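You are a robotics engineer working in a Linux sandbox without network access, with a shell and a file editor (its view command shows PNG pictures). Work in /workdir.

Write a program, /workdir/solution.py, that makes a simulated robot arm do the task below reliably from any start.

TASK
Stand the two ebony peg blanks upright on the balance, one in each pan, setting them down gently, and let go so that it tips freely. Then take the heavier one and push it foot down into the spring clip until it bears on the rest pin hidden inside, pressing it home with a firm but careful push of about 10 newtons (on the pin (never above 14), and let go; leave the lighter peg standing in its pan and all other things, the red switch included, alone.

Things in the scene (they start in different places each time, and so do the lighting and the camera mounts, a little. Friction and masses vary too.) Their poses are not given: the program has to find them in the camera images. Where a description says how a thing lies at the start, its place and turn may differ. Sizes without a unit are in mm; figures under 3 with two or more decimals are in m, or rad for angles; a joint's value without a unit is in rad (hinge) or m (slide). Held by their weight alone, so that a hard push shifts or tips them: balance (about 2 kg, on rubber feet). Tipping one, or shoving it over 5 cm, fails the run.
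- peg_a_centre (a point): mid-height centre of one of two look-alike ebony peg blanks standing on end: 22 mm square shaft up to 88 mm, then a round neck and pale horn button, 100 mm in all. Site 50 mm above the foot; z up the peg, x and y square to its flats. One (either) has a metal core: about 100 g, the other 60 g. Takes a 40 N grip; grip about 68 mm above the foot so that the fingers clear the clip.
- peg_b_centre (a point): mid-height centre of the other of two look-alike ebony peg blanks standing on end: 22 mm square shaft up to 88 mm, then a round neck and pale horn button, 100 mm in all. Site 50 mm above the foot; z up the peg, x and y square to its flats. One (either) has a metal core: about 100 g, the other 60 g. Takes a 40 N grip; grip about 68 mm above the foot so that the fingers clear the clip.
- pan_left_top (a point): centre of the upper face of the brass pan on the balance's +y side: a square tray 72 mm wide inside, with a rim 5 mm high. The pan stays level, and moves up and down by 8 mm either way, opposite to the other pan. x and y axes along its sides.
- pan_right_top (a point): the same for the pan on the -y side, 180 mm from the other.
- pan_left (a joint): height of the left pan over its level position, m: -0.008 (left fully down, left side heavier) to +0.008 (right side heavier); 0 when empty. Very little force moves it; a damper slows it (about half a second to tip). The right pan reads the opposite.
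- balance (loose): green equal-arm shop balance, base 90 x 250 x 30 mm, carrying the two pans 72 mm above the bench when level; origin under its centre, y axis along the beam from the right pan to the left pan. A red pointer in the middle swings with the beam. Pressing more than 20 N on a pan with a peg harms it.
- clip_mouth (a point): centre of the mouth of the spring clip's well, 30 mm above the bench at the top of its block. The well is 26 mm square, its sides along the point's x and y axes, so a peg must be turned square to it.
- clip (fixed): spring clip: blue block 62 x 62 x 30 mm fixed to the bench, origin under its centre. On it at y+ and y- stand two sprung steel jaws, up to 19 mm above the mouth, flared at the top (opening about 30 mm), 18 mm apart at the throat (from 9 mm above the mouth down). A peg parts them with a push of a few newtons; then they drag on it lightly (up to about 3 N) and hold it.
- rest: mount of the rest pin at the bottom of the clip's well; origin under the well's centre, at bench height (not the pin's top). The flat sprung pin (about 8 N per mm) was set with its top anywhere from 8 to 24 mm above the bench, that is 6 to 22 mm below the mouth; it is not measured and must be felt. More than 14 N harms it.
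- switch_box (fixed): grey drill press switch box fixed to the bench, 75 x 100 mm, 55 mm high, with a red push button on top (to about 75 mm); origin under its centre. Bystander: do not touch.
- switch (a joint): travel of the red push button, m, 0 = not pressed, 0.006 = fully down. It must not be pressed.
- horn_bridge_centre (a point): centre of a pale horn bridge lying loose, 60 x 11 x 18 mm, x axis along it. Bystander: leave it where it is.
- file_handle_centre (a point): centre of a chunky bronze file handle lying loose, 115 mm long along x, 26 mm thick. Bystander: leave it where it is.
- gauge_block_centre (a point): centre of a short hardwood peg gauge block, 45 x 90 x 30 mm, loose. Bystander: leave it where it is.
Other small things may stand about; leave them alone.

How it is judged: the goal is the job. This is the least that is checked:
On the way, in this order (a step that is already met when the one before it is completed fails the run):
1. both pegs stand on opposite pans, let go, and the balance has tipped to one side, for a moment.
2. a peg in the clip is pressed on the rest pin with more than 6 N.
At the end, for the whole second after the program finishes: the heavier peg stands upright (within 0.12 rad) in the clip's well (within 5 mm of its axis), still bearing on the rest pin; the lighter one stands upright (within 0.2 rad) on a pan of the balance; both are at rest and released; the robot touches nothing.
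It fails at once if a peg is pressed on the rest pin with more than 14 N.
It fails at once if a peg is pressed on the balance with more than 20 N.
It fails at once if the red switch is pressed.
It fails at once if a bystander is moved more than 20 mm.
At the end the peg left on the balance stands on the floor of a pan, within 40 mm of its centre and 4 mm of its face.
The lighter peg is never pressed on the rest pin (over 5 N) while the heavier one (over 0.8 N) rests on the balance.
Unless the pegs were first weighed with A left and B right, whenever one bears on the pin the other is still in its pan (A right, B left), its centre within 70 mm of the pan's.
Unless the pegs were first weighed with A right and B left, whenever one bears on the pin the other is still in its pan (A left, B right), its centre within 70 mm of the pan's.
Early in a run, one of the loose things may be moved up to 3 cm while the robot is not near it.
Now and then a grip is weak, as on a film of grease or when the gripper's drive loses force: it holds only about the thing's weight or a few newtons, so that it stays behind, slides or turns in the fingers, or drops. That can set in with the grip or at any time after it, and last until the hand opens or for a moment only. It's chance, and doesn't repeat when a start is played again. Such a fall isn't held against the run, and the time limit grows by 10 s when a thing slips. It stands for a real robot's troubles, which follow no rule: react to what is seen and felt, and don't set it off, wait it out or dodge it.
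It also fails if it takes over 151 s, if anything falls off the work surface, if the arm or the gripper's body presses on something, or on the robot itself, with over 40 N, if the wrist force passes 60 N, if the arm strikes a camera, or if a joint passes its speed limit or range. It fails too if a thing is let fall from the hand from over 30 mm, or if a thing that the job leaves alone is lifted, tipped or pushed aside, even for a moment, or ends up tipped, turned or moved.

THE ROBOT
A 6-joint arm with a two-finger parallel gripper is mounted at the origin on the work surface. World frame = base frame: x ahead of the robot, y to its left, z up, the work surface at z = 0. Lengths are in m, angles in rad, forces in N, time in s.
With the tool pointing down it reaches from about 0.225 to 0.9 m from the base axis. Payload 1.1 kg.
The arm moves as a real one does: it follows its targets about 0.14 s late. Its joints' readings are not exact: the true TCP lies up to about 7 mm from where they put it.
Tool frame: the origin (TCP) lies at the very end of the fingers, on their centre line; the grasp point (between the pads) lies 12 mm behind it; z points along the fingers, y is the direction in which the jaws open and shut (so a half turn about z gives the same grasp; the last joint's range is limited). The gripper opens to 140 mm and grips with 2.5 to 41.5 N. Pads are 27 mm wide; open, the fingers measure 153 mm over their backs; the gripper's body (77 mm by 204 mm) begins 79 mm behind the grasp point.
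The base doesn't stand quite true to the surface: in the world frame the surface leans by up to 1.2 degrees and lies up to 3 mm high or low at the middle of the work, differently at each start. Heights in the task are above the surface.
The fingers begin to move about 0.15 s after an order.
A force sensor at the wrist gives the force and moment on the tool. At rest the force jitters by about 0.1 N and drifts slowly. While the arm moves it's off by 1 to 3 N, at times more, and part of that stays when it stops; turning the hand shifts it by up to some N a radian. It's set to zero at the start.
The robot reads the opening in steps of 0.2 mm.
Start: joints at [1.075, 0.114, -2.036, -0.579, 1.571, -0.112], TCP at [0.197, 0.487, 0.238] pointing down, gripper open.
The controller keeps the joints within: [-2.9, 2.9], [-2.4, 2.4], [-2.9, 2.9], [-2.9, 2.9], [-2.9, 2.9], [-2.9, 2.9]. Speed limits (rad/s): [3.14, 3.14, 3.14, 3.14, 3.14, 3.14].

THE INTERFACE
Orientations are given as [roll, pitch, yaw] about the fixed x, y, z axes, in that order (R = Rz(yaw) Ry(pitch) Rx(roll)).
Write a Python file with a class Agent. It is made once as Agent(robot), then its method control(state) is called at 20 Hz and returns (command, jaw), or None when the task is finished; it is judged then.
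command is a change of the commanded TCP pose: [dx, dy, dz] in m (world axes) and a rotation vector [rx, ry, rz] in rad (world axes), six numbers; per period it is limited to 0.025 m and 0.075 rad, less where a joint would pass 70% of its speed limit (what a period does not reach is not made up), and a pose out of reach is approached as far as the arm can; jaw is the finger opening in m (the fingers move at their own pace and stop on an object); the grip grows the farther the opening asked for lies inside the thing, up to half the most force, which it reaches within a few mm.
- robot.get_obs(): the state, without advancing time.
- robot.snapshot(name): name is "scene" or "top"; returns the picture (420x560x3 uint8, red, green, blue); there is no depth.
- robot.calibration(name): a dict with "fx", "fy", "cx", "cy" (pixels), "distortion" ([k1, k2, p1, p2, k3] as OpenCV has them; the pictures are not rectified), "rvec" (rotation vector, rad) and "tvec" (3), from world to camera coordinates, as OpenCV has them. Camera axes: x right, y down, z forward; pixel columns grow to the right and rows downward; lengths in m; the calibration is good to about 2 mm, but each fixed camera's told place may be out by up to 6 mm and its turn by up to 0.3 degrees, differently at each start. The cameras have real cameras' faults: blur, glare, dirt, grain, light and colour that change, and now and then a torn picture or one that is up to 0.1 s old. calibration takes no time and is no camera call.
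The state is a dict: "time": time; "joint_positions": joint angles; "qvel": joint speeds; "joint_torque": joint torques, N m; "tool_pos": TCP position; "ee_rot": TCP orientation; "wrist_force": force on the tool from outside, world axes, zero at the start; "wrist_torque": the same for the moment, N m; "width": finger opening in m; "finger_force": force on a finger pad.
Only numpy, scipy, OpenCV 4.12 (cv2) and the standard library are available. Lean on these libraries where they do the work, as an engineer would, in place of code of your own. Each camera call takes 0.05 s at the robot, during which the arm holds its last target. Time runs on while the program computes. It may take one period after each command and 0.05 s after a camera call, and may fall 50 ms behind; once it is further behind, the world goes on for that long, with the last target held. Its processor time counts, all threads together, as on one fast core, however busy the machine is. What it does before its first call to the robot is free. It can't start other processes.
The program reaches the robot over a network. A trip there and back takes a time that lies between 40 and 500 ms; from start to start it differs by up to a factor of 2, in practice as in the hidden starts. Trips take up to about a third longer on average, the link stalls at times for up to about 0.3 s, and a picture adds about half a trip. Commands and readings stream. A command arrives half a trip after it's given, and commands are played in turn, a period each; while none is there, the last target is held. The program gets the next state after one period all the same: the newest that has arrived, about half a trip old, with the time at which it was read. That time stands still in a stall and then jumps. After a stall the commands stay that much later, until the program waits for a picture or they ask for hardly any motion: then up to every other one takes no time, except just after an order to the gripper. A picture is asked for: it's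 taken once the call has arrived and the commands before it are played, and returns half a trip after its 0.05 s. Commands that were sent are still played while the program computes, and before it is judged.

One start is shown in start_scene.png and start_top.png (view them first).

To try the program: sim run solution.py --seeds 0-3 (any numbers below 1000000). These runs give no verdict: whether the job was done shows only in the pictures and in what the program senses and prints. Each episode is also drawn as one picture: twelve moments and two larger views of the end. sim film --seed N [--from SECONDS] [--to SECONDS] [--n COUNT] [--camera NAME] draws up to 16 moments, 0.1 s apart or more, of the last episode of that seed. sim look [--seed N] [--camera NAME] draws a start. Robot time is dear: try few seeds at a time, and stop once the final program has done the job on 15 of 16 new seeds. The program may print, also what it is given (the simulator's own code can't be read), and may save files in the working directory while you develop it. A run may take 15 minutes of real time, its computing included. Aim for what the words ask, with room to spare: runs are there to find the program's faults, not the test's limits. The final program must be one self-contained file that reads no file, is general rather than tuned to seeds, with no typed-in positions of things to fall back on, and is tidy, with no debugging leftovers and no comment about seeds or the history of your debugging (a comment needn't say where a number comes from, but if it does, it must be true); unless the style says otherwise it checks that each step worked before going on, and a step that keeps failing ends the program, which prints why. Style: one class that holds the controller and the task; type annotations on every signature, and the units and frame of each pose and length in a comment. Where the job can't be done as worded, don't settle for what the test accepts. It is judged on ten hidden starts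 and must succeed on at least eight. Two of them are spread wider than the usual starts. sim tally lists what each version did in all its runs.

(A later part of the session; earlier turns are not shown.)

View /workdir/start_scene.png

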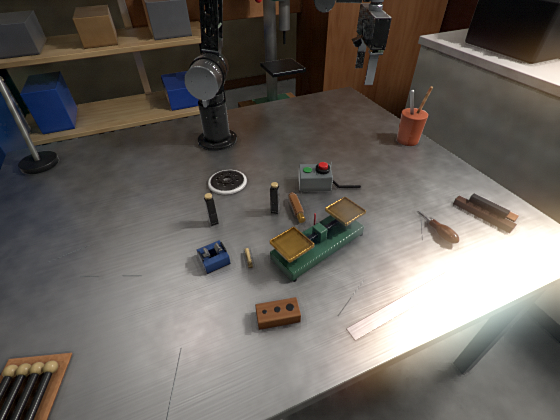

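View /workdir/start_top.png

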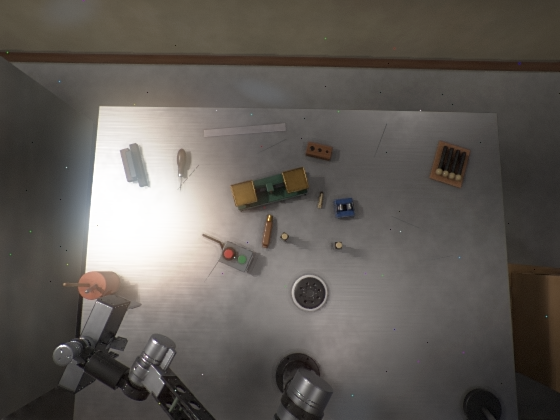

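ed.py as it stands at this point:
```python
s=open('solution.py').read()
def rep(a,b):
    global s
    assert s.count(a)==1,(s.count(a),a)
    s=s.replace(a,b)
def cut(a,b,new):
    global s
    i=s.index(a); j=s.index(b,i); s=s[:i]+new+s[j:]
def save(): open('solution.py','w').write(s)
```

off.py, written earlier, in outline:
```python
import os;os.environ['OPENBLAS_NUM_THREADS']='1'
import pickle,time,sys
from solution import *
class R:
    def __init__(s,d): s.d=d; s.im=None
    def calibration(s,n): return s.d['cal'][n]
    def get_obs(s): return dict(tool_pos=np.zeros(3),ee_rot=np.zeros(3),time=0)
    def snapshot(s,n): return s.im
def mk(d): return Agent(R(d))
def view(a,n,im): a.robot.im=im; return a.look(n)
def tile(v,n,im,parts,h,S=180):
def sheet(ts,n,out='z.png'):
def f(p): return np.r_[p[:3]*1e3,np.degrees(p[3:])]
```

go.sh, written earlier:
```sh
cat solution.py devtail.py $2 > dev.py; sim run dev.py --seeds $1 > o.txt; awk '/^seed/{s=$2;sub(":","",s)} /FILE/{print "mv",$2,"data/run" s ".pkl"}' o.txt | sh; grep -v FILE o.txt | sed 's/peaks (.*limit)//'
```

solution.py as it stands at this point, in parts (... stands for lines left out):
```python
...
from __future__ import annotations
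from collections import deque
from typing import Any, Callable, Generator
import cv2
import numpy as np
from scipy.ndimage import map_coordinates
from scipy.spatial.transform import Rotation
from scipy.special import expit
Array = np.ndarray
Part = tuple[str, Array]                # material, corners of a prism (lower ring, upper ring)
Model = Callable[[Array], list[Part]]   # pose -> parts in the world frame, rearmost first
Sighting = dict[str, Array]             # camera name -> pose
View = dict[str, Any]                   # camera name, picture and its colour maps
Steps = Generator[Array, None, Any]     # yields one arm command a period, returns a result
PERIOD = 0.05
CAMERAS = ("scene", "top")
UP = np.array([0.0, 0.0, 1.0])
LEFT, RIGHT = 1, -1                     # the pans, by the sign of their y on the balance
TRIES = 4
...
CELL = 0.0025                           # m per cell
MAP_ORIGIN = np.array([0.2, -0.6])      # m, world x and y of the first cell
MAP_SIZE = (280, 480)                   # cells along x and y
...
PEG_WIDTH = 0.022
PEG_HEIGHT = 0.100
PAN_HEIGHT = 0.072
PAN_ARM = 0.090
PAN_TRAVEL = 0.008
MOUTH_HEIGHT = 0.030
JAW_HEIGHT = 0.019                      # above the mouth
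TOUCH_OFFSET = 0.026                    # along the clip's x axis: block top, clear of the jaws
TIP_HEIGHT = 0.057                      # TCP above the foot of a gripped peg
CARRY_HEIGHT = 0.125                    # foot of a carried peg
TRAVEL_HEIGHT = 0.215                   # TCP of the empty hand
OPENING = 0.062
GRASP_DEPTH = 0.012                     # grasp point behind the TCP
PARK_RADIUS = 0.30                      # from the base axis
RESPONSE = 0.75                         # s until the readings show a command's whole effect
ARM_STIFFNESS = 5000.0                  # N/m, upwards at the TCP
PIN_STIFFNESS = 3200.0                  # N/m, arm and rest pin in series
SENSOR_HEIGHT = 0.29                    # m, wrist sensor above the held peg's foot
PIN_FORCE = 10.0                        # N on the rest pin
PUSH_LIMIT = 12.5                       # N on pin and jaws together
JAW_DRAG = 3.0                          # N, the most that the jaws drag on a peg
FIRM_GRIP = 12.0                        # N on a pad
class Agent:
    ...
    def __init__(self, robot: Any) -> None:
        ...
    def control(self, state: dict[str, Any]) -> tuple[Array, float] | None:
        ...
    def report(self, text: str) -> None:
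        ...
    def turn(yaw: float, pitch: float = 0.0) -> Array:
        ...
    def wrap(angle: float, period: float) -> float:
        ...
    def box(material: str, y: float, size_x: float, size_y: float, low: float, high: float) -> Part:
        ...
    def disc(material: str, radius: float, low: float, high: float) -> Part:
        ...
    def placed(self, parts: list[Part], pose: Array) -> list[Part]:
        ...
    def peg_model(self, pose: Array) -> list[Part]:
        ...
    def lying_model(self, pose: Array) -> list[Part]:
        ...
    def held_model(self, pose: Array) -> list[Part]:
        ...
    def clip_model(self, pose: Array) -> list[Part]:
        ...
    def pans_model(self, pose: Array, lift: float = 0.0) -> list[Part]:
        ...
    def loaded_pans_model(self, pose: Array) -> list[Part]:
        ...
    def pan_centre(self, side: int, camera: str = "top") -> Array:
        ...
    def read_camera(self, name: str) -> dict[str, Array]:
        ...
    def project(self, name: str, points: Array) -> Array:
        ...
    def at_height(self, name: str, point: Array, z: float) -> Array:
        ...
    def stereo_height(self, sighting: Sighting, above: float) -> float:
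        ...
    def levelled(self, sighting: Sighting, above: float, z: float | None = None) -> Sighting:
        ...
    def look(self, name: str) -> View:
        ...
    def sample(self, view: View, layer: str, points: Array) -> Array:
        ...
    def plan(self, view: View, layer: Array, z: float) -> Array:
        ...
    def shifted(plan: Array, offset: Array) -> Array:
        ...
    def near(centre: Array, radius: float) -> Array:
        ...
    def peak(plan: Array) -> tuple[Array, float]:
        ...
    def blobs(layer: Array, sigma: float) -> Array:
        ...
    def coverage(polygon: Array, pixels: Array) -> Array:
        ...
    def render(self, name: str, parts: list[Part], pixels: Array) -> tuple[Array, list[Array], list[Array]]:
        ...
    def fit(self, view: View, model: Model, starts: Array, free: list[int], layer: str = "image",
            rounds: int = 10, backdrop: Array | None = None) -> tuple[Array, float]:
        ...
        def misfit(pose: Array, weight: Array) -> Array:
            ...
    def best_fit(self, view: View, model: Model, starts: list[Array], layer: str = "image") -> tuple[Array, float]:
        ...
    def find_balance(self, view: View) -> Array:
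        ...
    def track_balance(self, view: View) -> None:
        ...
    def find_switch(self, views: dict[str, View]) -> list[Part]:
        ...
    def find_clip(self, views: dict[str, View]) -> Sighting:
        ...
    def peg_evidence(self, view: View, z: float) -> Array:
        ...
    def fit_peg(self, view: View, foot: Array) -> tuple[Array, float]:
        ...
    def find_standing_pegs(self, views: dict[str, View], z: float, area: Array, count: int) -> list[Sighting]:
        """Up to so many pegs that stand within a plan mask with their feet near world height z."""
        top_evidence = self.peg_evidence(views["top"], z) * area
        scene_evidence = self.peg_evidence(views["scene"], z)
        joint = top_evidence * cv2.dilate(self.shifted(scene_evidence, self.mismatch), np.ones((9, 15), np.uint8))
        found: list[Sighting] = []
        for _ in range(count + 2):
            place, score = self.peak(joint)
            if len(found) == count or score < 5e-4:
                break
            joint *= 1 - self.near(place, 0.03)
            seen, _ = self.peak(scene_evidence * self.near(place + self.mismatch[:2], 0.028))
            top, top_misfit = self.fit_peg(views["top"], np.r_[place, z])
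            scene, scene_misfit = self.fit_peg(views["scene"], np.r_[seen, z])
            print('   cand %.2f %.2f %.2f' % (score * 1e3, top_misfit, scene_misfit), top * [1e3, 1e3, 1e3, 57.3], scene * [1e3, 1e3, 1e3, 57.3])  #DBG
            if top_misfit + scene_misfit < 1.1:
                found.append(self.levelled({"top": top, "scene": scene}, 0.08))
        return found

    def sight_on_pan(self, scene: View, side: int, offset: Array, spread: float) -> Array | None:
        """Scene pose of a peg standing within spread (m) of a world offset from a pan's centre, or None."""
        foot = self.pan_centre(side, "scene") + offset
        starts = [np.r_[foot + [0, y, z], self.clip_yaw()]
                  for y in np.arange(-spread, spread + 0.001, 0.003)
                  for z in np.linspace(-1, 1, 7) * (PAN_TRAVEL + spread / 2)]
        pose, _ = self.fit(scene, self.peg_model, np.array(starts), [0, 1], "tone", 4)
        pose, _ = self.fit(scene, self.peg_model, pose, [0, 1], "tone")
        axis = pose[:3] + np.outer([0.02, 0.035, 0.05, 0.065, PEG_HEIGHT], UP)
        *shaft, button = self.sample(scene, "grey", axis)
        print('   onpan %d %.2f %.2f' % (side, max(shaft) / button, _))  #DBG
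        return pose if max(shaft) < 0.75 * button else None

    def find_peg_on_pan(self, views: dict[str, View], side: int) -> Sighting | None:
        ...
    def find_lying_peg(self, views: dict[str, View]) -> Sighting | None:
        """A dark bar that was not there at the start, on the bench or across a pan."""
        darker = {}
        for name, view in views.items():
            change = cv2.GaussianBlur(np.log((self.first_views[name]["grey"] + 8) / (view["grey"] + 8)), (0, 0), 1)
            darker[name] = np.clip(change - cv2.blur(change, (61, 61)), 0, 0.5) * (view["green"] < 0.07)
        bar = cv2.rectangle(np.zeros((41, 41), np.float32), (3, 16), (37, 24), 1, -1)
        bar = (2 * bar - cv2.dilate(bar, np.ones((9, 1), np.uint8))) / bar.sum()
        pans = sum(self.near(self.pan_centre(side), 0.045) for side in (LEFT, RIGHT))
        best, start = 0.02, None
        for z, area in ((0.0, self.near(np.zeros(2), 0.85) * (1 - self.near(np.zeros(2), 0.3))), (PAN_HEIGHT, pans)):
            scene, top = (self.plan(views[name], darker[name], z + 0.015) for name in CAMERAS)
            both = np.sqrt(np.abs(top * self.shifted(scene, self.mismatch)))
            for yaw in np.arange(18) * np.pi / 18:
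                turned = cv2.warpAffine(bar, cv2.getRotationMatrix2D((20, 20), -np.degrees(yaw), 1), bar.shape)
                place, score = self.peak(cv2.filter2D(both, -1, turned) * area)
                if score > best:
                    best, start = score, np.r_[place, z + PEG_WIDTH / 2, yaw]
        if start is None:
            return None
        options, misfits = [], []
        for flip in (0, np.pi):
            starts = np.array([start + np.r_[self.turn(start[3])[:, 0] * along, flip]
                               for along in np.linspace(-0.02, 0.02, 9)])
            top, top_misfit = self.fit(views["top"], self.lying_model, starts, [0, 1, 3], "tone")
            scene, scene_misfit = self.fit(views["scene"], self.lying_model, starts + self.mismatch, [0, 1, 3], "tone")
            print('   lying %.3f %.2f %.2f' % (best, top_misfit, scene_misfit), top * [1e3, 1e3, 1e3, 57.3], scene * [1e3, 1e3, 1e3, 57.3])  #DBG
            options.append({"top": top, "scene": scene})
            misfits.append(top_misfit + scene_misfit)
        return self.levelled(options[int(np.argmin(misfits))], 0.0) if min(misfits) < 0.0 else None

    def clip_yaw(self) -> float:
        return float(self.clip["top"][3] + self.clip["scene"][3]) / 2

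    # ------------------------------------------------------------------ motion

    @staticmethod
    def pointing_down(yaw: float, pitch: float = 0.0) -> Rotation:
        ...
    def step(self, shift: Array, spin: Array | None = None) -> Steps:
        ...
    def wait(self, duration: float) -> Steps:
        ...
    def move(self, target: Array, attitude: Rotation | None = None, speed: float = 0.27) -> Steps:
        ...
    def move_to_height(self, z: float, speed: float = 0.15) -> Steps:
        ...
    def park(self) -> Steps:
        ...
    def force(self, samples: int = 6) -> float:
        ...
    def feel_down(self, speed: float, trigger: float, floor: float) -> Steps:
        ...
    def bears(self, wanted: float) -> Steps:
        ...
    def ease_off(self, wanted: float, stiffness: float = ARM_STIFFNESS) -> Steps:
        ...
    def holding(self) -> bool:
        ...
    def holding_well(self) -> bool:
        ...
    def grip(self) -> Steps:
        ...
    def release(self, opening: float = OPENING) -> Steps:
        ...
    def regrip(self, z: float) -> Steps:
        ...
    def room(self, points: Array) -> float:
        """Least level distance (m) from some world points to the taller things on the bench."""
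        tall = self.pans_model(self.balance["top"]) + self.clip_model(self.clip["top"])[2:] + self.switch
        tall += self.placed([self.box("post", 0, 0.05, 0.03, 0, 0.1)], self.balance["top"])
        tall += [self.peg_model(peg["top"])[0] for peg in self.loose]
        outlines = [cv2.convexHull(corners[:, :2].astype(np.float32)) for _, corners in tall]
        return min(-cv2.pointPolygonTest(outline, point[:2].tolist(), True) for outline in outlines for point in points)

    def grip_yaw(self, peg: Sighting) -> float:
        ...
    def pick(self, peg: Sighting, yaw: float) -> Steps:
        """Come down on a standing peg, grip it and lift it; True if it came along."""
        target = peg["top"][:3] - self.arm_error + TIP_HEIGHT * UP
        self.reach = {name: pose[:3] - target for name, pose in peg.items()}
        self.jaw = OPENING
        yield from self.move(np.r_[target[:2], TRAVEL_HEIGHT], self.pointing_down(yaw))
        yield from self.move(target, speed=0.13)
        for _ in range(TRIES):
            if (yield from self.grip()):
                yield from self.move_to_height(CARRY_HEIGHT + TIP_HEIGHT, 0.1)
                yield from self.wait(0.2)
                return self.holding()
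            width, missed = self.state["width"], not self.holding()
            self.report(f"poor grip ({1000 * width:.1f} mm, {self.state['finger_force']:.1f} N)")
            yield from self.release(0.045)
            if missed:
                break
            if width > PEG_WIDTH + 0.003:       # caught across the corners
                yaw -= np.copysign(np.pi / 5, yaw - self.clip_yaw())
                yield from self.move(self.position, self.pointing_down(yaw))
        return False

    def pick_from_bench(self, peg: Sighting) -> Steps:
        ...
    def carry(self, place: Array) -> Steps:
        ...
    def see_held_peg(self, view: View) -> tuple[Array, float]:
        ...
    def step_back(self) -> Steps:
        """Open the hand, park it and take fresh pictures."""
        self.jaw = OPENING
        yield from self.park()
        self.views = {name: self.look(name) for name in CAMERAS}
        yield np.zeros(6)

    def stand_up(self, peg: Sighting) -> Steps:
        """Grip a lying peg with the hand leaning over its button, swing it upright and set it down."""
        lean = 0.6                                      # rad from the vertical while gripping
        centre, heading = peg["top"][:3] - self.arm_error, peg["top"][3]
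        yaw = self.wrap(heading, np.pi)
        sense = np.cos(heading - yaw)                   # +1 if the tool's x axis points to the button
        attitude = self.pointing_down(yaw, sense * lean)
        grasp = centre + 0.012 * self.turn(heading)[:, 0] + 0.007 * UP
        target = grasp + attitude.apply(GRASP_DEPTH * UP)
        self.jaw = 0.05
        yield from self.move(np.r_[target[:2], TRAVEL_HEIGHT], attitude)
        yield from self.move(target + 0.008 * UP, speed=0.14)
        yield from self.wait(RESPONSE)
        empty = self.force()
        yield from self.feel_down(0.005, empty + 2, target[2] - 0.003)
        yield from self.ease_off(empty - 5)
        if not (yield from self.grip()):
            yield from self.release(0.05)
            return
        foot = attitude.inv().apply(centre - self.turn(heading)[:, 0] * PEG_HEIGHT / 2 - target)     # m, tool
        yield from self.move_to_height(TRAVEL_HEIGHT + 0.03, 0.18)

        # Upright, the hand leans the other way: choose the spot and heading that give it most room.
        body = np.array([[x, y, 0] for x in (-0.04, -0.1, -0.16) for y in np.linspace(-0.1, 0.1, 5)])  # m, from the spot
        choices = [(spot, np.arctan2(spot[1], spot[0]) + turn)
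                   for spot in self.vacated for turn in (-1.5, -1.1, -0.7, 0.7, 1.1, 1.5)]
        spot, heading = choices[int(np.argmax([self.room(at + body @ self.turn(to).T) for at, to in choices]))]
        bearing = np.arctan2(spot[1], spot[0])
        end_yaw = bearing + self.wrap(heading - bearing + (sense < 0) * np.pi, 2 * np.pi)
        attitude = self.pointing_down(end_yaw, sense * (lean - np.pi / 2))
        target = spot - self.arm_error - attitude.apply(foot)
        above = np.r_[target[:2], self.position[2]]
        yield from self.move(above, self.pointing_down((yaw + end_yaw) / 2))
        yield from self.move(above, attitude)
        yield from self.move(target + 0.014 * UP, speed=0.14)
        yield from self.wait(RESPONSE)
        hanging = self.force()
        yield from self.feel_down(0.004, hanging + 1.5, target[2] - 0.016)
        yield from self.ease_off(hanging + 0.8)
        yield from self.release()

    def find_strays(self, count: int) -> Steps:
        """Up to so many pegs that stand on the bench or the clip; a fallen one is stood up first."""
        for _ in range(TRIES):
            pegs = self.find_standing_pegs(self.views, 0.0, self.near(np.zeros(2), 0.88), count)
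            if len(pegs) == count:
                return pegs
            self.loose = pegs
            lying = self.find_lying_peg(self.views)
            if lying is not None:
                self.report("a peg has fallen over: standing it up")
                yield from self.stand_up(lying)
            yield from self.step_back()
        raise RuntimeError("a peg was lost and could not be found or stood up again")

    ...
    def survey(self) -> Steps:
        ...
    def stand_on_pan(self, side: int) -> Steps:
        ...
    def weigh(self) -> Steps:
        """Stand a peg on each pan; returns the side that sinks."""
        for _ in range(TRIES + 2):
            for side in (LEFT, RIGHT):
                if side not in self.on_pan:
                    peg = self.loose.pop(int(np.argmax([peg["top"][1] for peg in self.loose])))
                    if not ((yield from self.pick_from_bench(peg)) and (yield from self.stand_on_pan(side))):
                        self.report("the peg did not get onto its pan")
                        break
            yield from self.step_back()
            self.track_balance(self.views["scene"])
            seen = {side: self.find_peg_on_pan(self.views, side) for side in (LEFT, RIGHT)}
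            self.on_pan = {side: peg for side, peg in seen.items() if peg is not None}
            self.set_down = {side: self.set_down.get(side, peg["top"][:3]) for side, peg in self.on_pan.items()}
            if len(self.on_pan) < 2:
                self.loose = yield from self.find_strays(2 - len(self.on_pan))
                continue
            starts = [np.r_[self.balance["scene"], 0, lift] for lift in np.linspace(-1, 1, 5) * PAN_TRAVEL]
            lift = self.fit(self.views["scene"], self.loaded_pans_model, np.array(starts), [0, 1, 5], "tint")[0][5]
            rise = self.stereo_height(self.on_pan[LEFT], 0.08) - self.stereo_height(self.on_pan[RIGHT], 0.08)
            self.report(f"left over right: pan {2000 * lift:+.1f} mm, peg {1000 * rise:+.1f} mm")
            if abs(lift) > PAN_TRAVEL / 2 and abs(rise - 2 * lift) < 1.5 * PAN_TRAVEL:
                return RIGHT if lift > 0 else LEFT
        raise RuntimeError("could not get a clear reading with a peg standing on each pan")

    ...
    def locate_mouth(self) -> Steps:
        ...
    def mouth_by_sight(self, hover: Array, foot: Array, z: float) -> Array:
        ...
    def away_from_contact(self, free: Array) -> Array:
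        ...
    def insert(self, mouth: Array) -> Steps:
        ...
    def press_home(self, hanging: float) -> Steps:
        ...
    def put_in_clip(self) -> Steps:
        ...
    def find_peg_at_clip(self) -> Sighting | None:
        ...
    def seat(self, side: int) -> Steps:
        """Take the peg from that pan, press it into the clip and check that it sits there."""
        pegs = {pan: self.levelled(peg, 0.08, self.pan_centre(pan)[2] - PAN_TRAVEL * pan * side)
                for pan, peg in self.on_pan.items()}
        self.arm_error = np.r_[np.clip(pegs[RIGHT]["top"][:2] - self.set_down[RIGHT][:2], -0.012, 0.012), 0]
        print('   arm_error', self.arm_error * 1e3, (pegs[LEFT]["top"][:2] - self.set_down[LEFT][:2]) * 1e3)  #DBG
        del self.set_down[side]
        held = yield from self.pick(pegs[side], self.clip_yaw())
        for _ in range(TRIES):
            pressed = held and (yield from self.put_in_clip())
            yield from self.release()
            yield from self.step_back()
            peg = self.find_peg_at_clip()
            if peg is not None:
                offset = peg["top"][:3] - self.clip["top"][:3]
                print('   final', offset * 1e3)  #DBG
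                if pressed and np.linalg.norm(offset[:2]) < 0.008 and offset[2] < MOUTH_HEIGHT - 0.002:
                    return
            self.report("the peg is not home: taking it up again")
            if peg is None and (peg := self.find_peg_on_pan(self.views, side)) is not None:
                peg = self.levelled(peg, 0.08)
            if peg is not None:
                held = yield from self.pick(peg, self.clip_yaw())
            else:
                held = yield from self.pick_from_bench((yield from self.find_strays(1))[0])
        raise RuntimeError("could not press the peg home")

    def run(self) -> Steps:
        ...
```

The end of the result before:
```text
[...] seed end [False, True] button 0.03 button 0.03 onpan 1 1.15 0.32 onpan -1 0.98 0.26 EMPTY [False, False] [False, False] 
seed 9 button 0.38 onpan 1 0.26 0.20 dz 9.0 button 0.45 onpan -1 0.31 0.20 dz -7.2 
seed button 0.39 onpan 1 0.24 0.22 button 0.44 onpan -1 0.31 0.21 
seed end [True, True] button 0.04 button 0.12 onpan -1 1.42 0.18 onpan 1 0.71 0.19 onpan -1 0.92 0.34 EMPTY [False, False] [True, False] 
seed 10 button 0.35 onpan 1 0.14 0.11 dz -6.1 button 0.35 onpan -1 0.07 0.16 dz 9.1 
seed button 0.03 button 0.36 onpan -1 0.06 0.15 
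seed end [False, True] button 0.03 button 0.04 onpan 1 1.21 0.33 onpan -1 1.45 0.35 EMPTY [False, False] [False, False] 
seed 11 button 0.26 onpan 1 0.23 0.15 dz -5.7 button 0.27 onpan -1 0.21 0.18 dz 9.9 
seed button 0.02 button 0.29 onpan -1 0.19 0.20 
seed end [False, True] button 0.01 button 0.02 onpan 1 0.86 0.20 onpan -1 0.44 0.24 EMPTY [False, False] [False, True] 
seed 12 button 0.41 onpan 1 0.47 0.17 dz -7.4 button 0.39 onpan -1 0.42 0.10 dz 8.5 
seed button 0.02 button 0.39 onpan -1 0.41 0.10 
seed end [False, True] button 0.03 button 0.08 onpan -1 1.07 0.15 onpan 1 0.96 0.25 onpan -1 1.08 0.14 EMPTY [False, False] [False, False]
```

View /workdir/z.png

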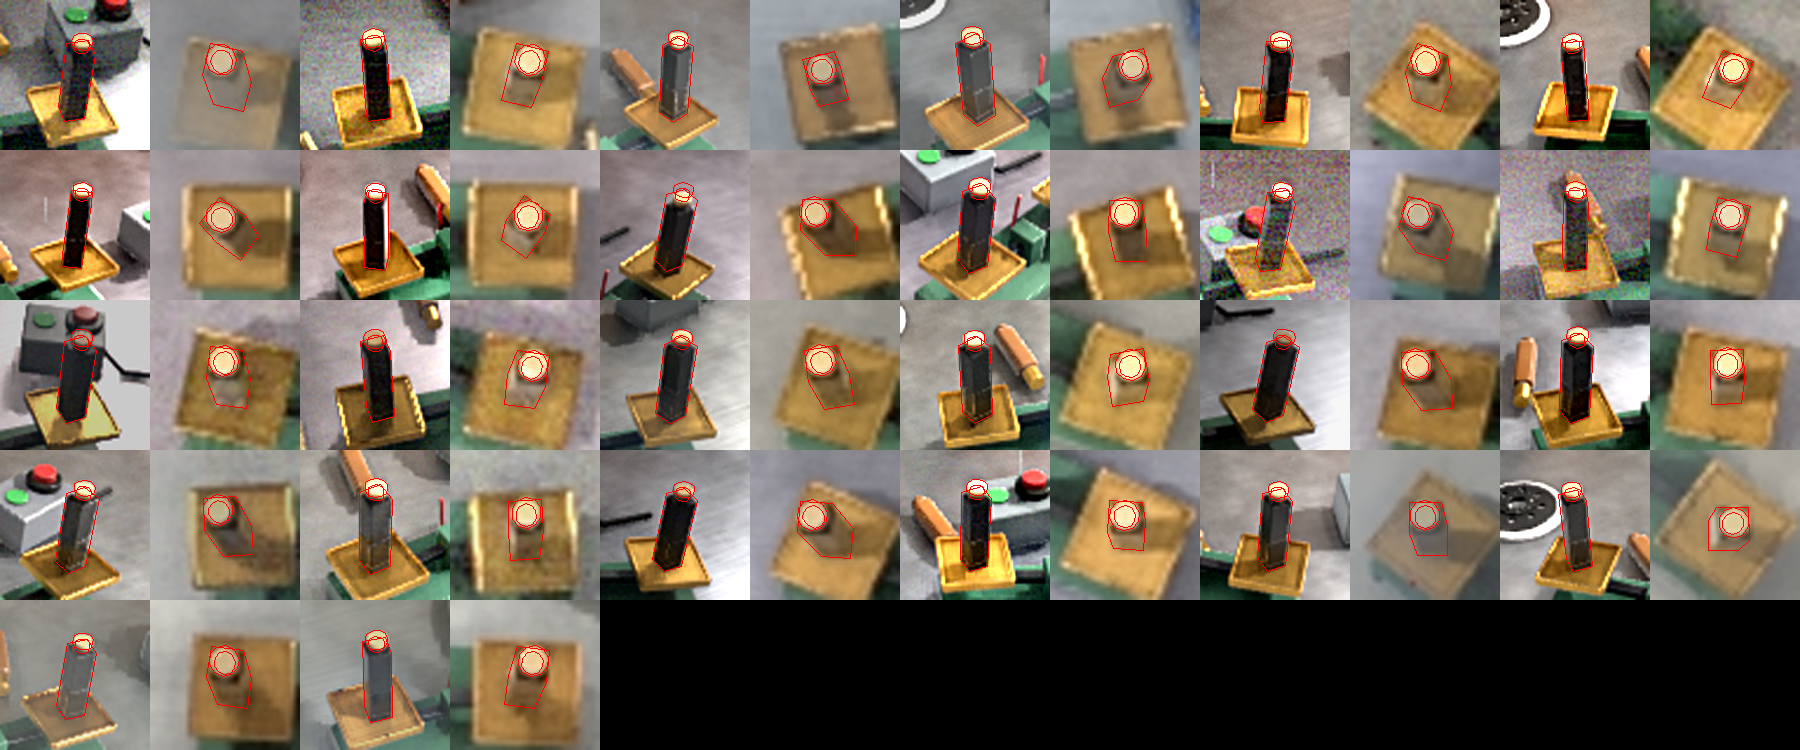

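```bash
cd /workdir; python3 - <<'E'
from ed import *
cut("            rise = self.stereo_height(self.on_pan[LEFT]","                return RIGHT if",'''            self.report(f"the left pan stands {1000 * lift:+.1f} mm from level")
            if abs(abs(lift) - PAN_TRAVEL) < PAN_TRAVEL / 2:
''')
cut("        pegs = {pan: self.levelled(","        for _ in range(TRIES):\n            pressed",'''        feet = {pan: self.levelled(peg, PEG_HEIGHT, self.pan_centre(pan)[2] - PAN_TRAVEL * pan * side)["top"][:3]
                for pan, peg in self.on_pan.items()}
        self.arm_error = np.clip(feet[RIGHT] - self.set_down[RIGHT], -0.015, 0.015) * [1, 1, 0]
        print('   arm_error', self.arm_error * 1e3, (feet[LEFT][:2] - self.set_down[LEFT][:2]) * 1e3)  #DBG
        del self.set_down[side]
        held = yield from self.pick({name: feet[side] - self.pan_centre(side) + self.pan_centre(side, name)
                                     for name in CAMERAS}, self.clip_yaw())
''')
rep('''        return pose if max(shaft) < 0.75 * button else None''','''        brass = self.sample(scene, "yellow", axis[:-1]).max() > 0.3
        return pose if max(shaft) < 0.8 * button and not brass else None''')
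rep('''darker[name] = np.clip(change - cv2.blur(change, (61, 61)), 0, 0.5) * (view["green"] < 0.07)''','''coloured = cv2.blur(view["green"] + view["blue"] + view["yellow"] / 2, (3, 3)) > 0.09
            darker[name] = np.clip(change - cv2.blur(change, (61, 61)), 0, 0.5) * ~coloured
        darker["scene"] = np.minimum(darker["scene"], views["scene"]["dark"])''')
cut("        options, misfits = [], []","    def clip_yaw",'''        options, buttons = [], []
        for flip in (0, np.pi):
            starts = np.array([start + np.r_[self.turn(start[3]) @ [along, across, 0], flip]
                               for along in np.linspace(-0.024, 0.024, 9) for across in (-0.005, 0, 0.005)])
            scene, _ = self.fit(views["scene"], self.lying_model, starts + self.mismatch, [0, 1, 3], "tone", 5)
            scene, scene_misfit = self.fit(views["scene"], self.lying_model, scene, [0, 1, 3], "tone")
            top, top_misfit = self.fit(views["top"], self.lying_model, scene - self.mismatch, [0, 1, 3], "tone")
            print('   lying %.3f %.2f %.2f' % (best, top_misfit, scene_misfit), top * [1e3, 1e3, 1e3, 57.3], (scene - self.mismatch) * [1e3, 1e3, 1e3, 57.3])  #DBG
            options.append({"top": top, "scene": scene})
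            buttons.append(top_misfit + scene_misfit)
        peg = options[int(np.argmin(buttons))]
        agreed = np.all(np.abs(peg["scene"] - peg["top"] - self.mismatch) < [0.014, 0.01, 1, 0.15])
        return self.levelled(peg, 0.0) if agreed and min(buttons) < 0.8 else None

'''.replace('buttons','misfits'))
cut("    def stand_up","    def find_strays",'''    def pick_lying(self, peg: Sighting) -> Steps:
        """Grip a lying peg with the hand leaning over its button, and lift it.

        Returns the peg's foot in the tool frame (m) and the tool pitch that makes it upright, or None.
        """
        centre, heading = peg["top"][:3], peg["top"][3]
        axes = self.turn(heading)
        fingers = np.array([[x, y, 0] for x in (-0.005, 0.012, 0.03) for y in (-0.031, 0.031)])         # m, peg
        body = np.array([[x, y, 0] for x in (0.06, 0.1) for y in np.linspace(-0.1, 0.1, 9)])            # m, peg
        on_bench = centre[2] < PAN_HEIGHT / 2
        if on_bench and self.room(centre + fingers @ axes.T) < 0.003:
            raise RuntimeError("a peg has fallen where the fingers have no room")
        lean = 0.25 if on_bench and self.room(centre + body @ axes.T) < 0.01 else 0.6   # rad from the vertical
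        yaw = self.wrap(heading, np.pi)
        sense = np.cos(heading - yaw)           # +1 if the tool's x axis points to the button, else -1
        attitude = self.pointing_down(yaw, sense * lean)
        tip = axes @ [0.012, 0, 0.007] + attitude.apply(GRASP_DEPTH * UP)   # m, world, from the peg's centre
        target = centre - self.arm_error + tip
        self.jaw = 0.05
        yield from self.move(np.r_[target[:2], TRAVEL_HEIGHT], attitude)
        yield from self.move(target + 0.008 * UP, speed=0.14)
        yield from self.wait(RESPONSE)
        empty = self.force()
        if (yield from self.feel_down(0.005, empty + 2, target[2] - 0.002)):
            yield from self.ease_off(empty - 5)
        if not (yield from self.grip()):
            yield from self.release(0.05)
            yield from self.move_to_height(TRAVEL_HEIGHT)
            return None
        yield from self.move_to_height(TRAVEL_HEIGHT + 0.04, 0.18)
        return attitude.inv().apply(-axes[:, 0] * PEG_HEIGHT / 2 - tip), sense * (lean - np.pi / 2)

    def stand_on_bench(self, foot: Array, pitch: float) -> Steps:
        """Pitch the tool and set the held peg (foot in the tool frame, m) down where a peg stood before."""
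        yaw = self.attitude.as_euler("xyz")[2]
        body = np.array([[np.copysign(x, pitch), y, 0]
                         for x in (0.04, 0.1, 0.16) for y in np.linspace(-0.1, 0.1, 7)])    # m, tool yaw frame
        sideways = np.array([-1.9, -1.57, -1.2, 1.2, 1.57, 1.9])    # rad, tool yaw less the spot's bearing
        choices = [(spot, np.arctan2(spot[1], spot[0]) + turn) for spot in self.vacated for turn in sideways]
        spot, end_yaw = choices[int(np.argmax([min(self.room(at + body @ self.turn(to).T), 0.04) - 0.003 * abs(to - yaw)
                                               for at, to in choices]))]
        attitude = self.pointing_down(end_yaw, pitch)
        target = spot - self.arm_error - attitude.apply(foot)
        above = np.r_[target[:2], self.position[2]]
        yield from self.move(above, self.pointing_down((yaw + end_yaw) / 2))
        yield from self.move(above, attitude)
        yield from self.move(target + 0.013 * UP, speed=0.14)
        yield from self.wait(RESPONSE)
        hanging = self.force()
        yield from self.feel_down(0.004, hanging + 1.5, target[2] - 0.016)
        yield from self.ease_off(hanging + 0.8)
        yield from self.release()

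''')
rep("                yield from self.stand_up(lying)\n","""                if (hold := (yield from self.pick_lying(lying))) is not None:
                    yield from self.stand_on_bench(*hold)
""")
rep('''self.clip_model(self.clip["top"])[2:] + self.switch
        tall += self.placed([self.box("post", 0, 0.05, 0.03, 0, 0.1)], self.balance["top"])''','''self.clip_model(self.clip["top"])[:1] + self.switch
        tall += self.placed([self.box("base", 0, 0.09, 0.25, 0, 0.03)], self.balance["top"])''')
rep("score < 5e-4","score < 8e-4")
save()
E
cat > t6.py <<'E'
from off import *
for i in range(13):
    d,a,Vs=load(i); print('seed',i)
    for (k,_,_),s in zip(d['marks'],(1,-1)): print(a.sight_on_pan(view(a,'scene',d['pics'][k+1][1]),s,np.zeros(3),.012) is not None)
    print([a.find_peg_on_pan(Vs[1],s) is not None for s in(1,-1)])
    for V in Vs[1:2]: print('strays',len(a.find_standing_pegs(V,0.,a.near(np.zeros(2),.88),1)), 'LYING' if a.find_lying_peg(V) else '')
E
python3 t6.py | grep -v button| tr '\n' ' ' | sed 's/seed/\nseed/g;s/  */ /g'
cat > inj_drop.py <<'E'

_B2=Agent
class Agent(_B2):
    done=False
    def carry(s,place):
        g=super().carry(place); n=0
        for c in g:
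            n+=1
            if not s.done and n==9: s.jaw=.03
            if not s.done and n==17: s.jaw=0.; s.done=True
            yield c
    def find_strays(s,n):
        r=yield from super().find_strays(n)
        raise RuntimeError('TEST OK: strays found')
E
echo; sh go.sh 20-23 inj_drop.py
```

```text

seed 0 onpan 1 0.19 0.21 True onpan -1 0.06 0.14 True onpan 1 0.18 0.20 onpan -1 0.10 0.17 [True, True] cand 1.25 0.29 0.15 [696.3 106.2 0. -30.3] [665.4 71.4 0. 60.7] lying 0.123 0.65 0.69 [ 262.1 -140. 11. 87.8] [ 260.8 -143.2 11. 76.5] lying 0.123 0.24 0.86 [ 276.5 -149.9 11. 263. ] [ 283.2 -152.7 11. 264.2] strays 1 
seed 1 onpan 1 0.39 0.13 True onpan -1 0.39 0.15 True onpan 1 0.40 0.15 onpan -1 0.40 0.14 [True, True] lying 0.096 0.20 0.24 [499.1 169.1 83. 169.4] [514.5 152.7 83. 156.6] lying 0.096 0.36 0.20 [544. 143.7 83. 329.8] [540.6 144.8 83. 327.5] strays 0 
seed 2 onpan 1 0.06 0.15 True onpan -1 0.06 0.11 True onpan 1 0.07 0.15 onpan -1 0.07 0.12 [True, True] lying 0.071 0.10 0.09 [715. 74.1 11. 56.4] [708.5 67.4 11. 59.8] lying 0.071 0.11 0.09 [691. 34.6 11. 238.8] [685.4 28.8 11. 239.9] strays 0 LYING 
seed 3 onpan 1 0.03 0.10 True onpan -1 0.02 0.06 True onpan 1 0.03 0.09 onpan -1 0.02 0.07 [True, True] lying 0.099 0.20 0.30 [580.8 -65.8 11. 59.7] [586.6 -58.7 11. 63.8] lying 0.099 0.14 0.28 [570.7 -69. 11. 211.2] [581.1 -71.5 11. 227.6] strays 0 
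seed 4 onpan 1 0.17 0.13 True onpan -1 0.38 0.16 True onpan 1 0.22 0.13 onpan -1 0.17 0.14 [True, True] lying 0.077 0.18 0.12 [709.6 51.6 11. 14.1] [728.6 51.7 11. 4.1] lying 0.077 0.15 0.11 [697.6 46.2 11. 196.2] [703.3 58. 11. 186.6] strays 0 
seed 5 onpan 1 0.33 0.36 True onpan -1 0.30 0.32 True onpan 1 0.27 0.39 onpan -1 0.27 0.31 [True, True] lying 0.069 0.24 0.37 [535.7 -63.7 11. 72.2] [544.6 -65.9 11. 76.9] lying 0.069 0.08 0.31 [517.8 -74.5 11. 254.8] [517.1 -71.5 11. 254. ] strays 0 LYING 
seed 6 onpan 1 0.26 0.15 True onpan -1 0.13 0.11 True onpan 1 0.23 0.20 onpan -1 0.15 0.12 [True, True] lying 0.178 0.15 0.15 [463.7 63.4 11. 166.8] [461.6 61.3 11. 169.1] lying 0.178 0.13 0.12 [496.4 56.2 11. 357. ] [504.9 53.4 11. 352.8] strays 0 LYING 
seed 7 onpan 1 0.28 0.10 True onpan -1 0.13 0.15 True onpan 1 0.18 0.08 onpan -1 0.13 0.16 [True, True] lying 0.054 0.44 0.74 [ 277.3 -127.2 11. 90.4] [ 283.8 -148.1 11. 92.1] lying 0.054 0.55 0.97 [ 276.3 -129.3 11. 266. ] [ 274.4 -142.9 11. 262. ] strays 0 
seed 8 onpan 1 0.17 0.11 True onpan -1 0.10 0.14 True onpan 1 0.17 0.11 onpan -1 0.08 0.15 [True, True] lying 0.173 0.09 0.08 [710.8 52.3 11. 80.1] [712.1 65.2 11. 76.4] lying 0.173 0.11 0.08 [711.1 51.8 11. 260.3] [710.3 58.1 11. 255.5] strays 0 
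seed 9 onpan 1 0.40 0.22 True onpan -1 0.33 0.22 True onpan 1 0.26 0.20 onpan -1 0.31 0.20 [True, True] lying 0.076 0.17 0.13 [ 649.8 -133.3 11. 70.7] [ 646.2 -124.7 11. 77.8] lying 0.076 0.16 0.12 [ 644.8 -135.3 11. 247.2] [ 645. -127.4 11. 256.4] strays 0 
seed 10 onpan 1 0.17 0.12 True onpan -1 0.11 0.15 True onpan 1 0.14 0.11 onpan -1 0.07 0.16 [True, True] lying 0.112 0.11 0.08 [680.5 119. 11. 67.8] [690.1 122.9 11. 70.2] lying 0.112 0.11 0.06 [699.5 149.3 11. 252.7] [699.4 145.5 11. 253.6] strays 0 LYING 
seed 11 onpan 1 0.24 0.15 True onpan -1 0.33 0.16 True onpan 1 0.23 0.15 onpan -1 0.21 0.18 [True, True] lying 0.097 0.60 0.27 [356.3 25.4 11. 3.1] [347.3 25.7 11. -0.9] lying 0.097 0.82 0.38 [302.7 19.1 11. 149.1] [314.9 19. 11. 174.2] strays 0 
seed 12 onpan 1 0.50 0.17 True onpan -1 0.45 0.09 True onpan 1 0.47 0.17 onpan -1 0.42 0.10 [True, True] lying 0.119 0.17 0.16 [549.7 21.5 11. 154.7] [561. 18. 11. 155.4] lying 0.119 0.14 0.12 [562. 15. 11. 333.5] [572.8 12.6 11. 335.6] strays 0 LYING 
seed 20: ran (29.12 s, 3.85 s of it while the program computed)
  : {'wrist_N': 1.5, 'joint_speed': 0.39}
  printed:
       cand 7.42 0.08 0.10 [ 530.  -293.     0.    57.2] [ 524.9 -289.3    0.    59.6]
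       cand 6.78 0.18 0.10 [ 612.6 -127.1    0.    -1.4] [ 607.4 -122.4    0.    -8.6]
       discord [-7.6  1.1  0.  -0. ]
    [  4.8 s] the balance has been moved by 24 mm
       held [  8.9  10.9 -12. ] 15.2 slide 13.9  0.27
    [ 15.5 s] the peg did not get onto its pan
       button 0.11
       onpan 1 1.41 0.26
       button 0.19
       onpan -1 1.01 0.16
       cand 6.91 0.08 0.10 [ 530.  -293.     0.    54.8] [ 524.9 -289.3    0.    59.8]
       lying 0.285 0.16 0.18 [564.1 -31.9  11.  103.6] [553.1 -10.4  11.  110.3]
       lying 0.285 0.21 0.18 [566.3 -41.5  11.  283.3] [557.6 -21.1  11.  288.3]
       cand 7.00 0.09 0.10 [ 530.  -293.1    0.    59.3] [ 524.9 -289.3    0.    59.7]
       lying 0.287 0.13 0.17 [564.1 -31.1  11.  103.9] [552.9 -10.1  11.  110.6]
       lying 0.287 0.17 0.18 [566.5 -42.5  11.  282.9] [557.3 -20.8  11.  288.7]
       cand 7.00 0.08 0.10 [ 530.  -293.     0.    54.7] [ 524.9 -289.3    0.    59.7]
       lying 0.287 0.16 0.17 [564.  -31.4  11.  103.7] [552.8 -10.3  11.  110.6]
       lying 0.287 0.19 0.18 [566.5 -42.8  11.  283.4] [557.3 -20.8  11.  288.7]
       cand 7.10 0.08 0.10 [ 530.  -293.     0.    57.8] [ 525.  -289.3    0.    59.6]
       lying 0.288 0.15 0.17 [564.1 -31.9  11.  103.6] [552.6  -9.6  11.  110.3]
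       lying 0.288 0.18 0.18 [566.6 -43.4  11.  283.1] [557.1 -20.6  11.  288.7]
    [ 27.4 s] giving up: a peg was lost and could not be found or stood up again
seed 21: ran (42.37 s, 2.47 s of it while the program computed)
  : {'wrist_N': 20.57, 'joint_speed': 0.51}
  printed:
       cand 5.36 0.16 0.06 [ 523.6 -153.7    0.   -27.4] [ 508.2 -157.7    0.    64.7]
       cand 5.06 0.19 0.07 [ 518.1 -350.6    0.    54.5] [ 501.4 -356.8    0.    46.5]
       discord [ 0.5 -1.9  0.   0.9]
    [  4.8 s] the balance has been moved by 30 mm
       held [ -3.3   5.9 -12. ] 7.7 slide 7.1  0.20
    [ 13.5 s] the peg did not get onto its pan
       button 0.04
       button 0.05
       cand 4.95 0.19 0.07 [ 518.1 -350.6    0.    54.7] [ 501.5 -356.8    0.    46.7]
       lying 0.174 0.06 0.14 [520.9   3.   11.  105.9] [518.5   5.5  11.  105.9]
       lying 0.174 0.09 0.20 [523.2  -5.1  11.  285.8] [522.6  -7.8  11.  286.1]
    [ 17.0 s] a peg has fallen over: standing it up
       cand 5.71 0.13 0.07 [ 529.2 -141.5    0.    10.2] [ 514.2 -145.5    0.    -2.9]
       cand 5.17 0.18 0.07 [ 518.1 -350.6    0.    55. ] [ 501.4 -356.8    0.    46.2]
    [ 40.5 s] giving up: TEST OK: strays found
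seed 22: ran (10.47 s, 2.77 s of it while the program computed)
  : {'wrist_N': 0.02, 'joint_speed': 0.0}
  printed:
       cand 6.04 0.31 0.04 [ 484.  -123.2    0.    62.6] [ 483.2 -117.9    0.    62. ]
       discord [ 2.3 -0.7  0.   0.8]
       cand 6.40 0.32 0.04 [ 484.1 -123.1    0.    60.3] [ 483.2 -117.9    0.    61.9]
       discord [ 2.3 -0.8  0.   0.7]
       cand 6.28 0.30 0.04 [ 483.5 -122.8    0.    60.7] [ 483.3 -117.9    0.    62. ]
       discord [ 2.3 -0.7  0.   0.8]
       cand 6.17 0.31 0.04 [ 483.6 -123.     0.    62.2] [ 483.2 -117.9    0.    62.1]
       discord [ 2.1 -0.8  0.   0.9]
    [  8.7 s] giving up: could not find the balance, the clip and two pegs
seed 23: ran (21.18 s, 1.31 s of it while the program computed)
  : {'wrist_N': 2.02, 'joint_speed': 0.34}
  printed:
       cand 7.46 0.09 0.05 [ 553.6 -247.7    0.    26.8] [ 545.4 -239.8    0.    23.9]
       cand 6.16 0.23 0.08 [ 478.1 -101.     0.    30.7] [470.3 -93.    0.   16. ]
       discord [-2.1 -0.2  0.   1.4]
    [  4.7 s] the balance has been moved by 24 mm
    [  8.8 s] poor grip (24.4 mm, 20.7 N)
    [ 10.7 s] poor grip (24.4 mm, 20.7 N)
    [ 12.8 s] poor grip (24.2 mm, 20.7 N)
    [ 14.8 s] poor grip (24.2 mm, 20.7 N)
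    [ 15.5 s] the peg did not get onto its pan
       button 0.03
       button 0.05
       cand 7.26 0.09 0.05 [ 553.8 -246.6    0.    29.2] [ 545.4 -239.7    0.    23.7]
       cand 6.86 0.29 0.08 [ 477.1 -101.6    0.    26.9] [470.5 -93.6   0.   17.1]
    [ 19.3 s] giving up: TEST OK: strays found
seed 20 drawn, picture: /workdir/pics/film_43_20.png
seed 21 drawn, picture: /workdir/pics/film_43_21.png
seed 22 drawn, picture: /workdir/pics/film_43_22.png
seed 23 drawn, picture: /workdir/pics/film_43_23.png
4 run
```

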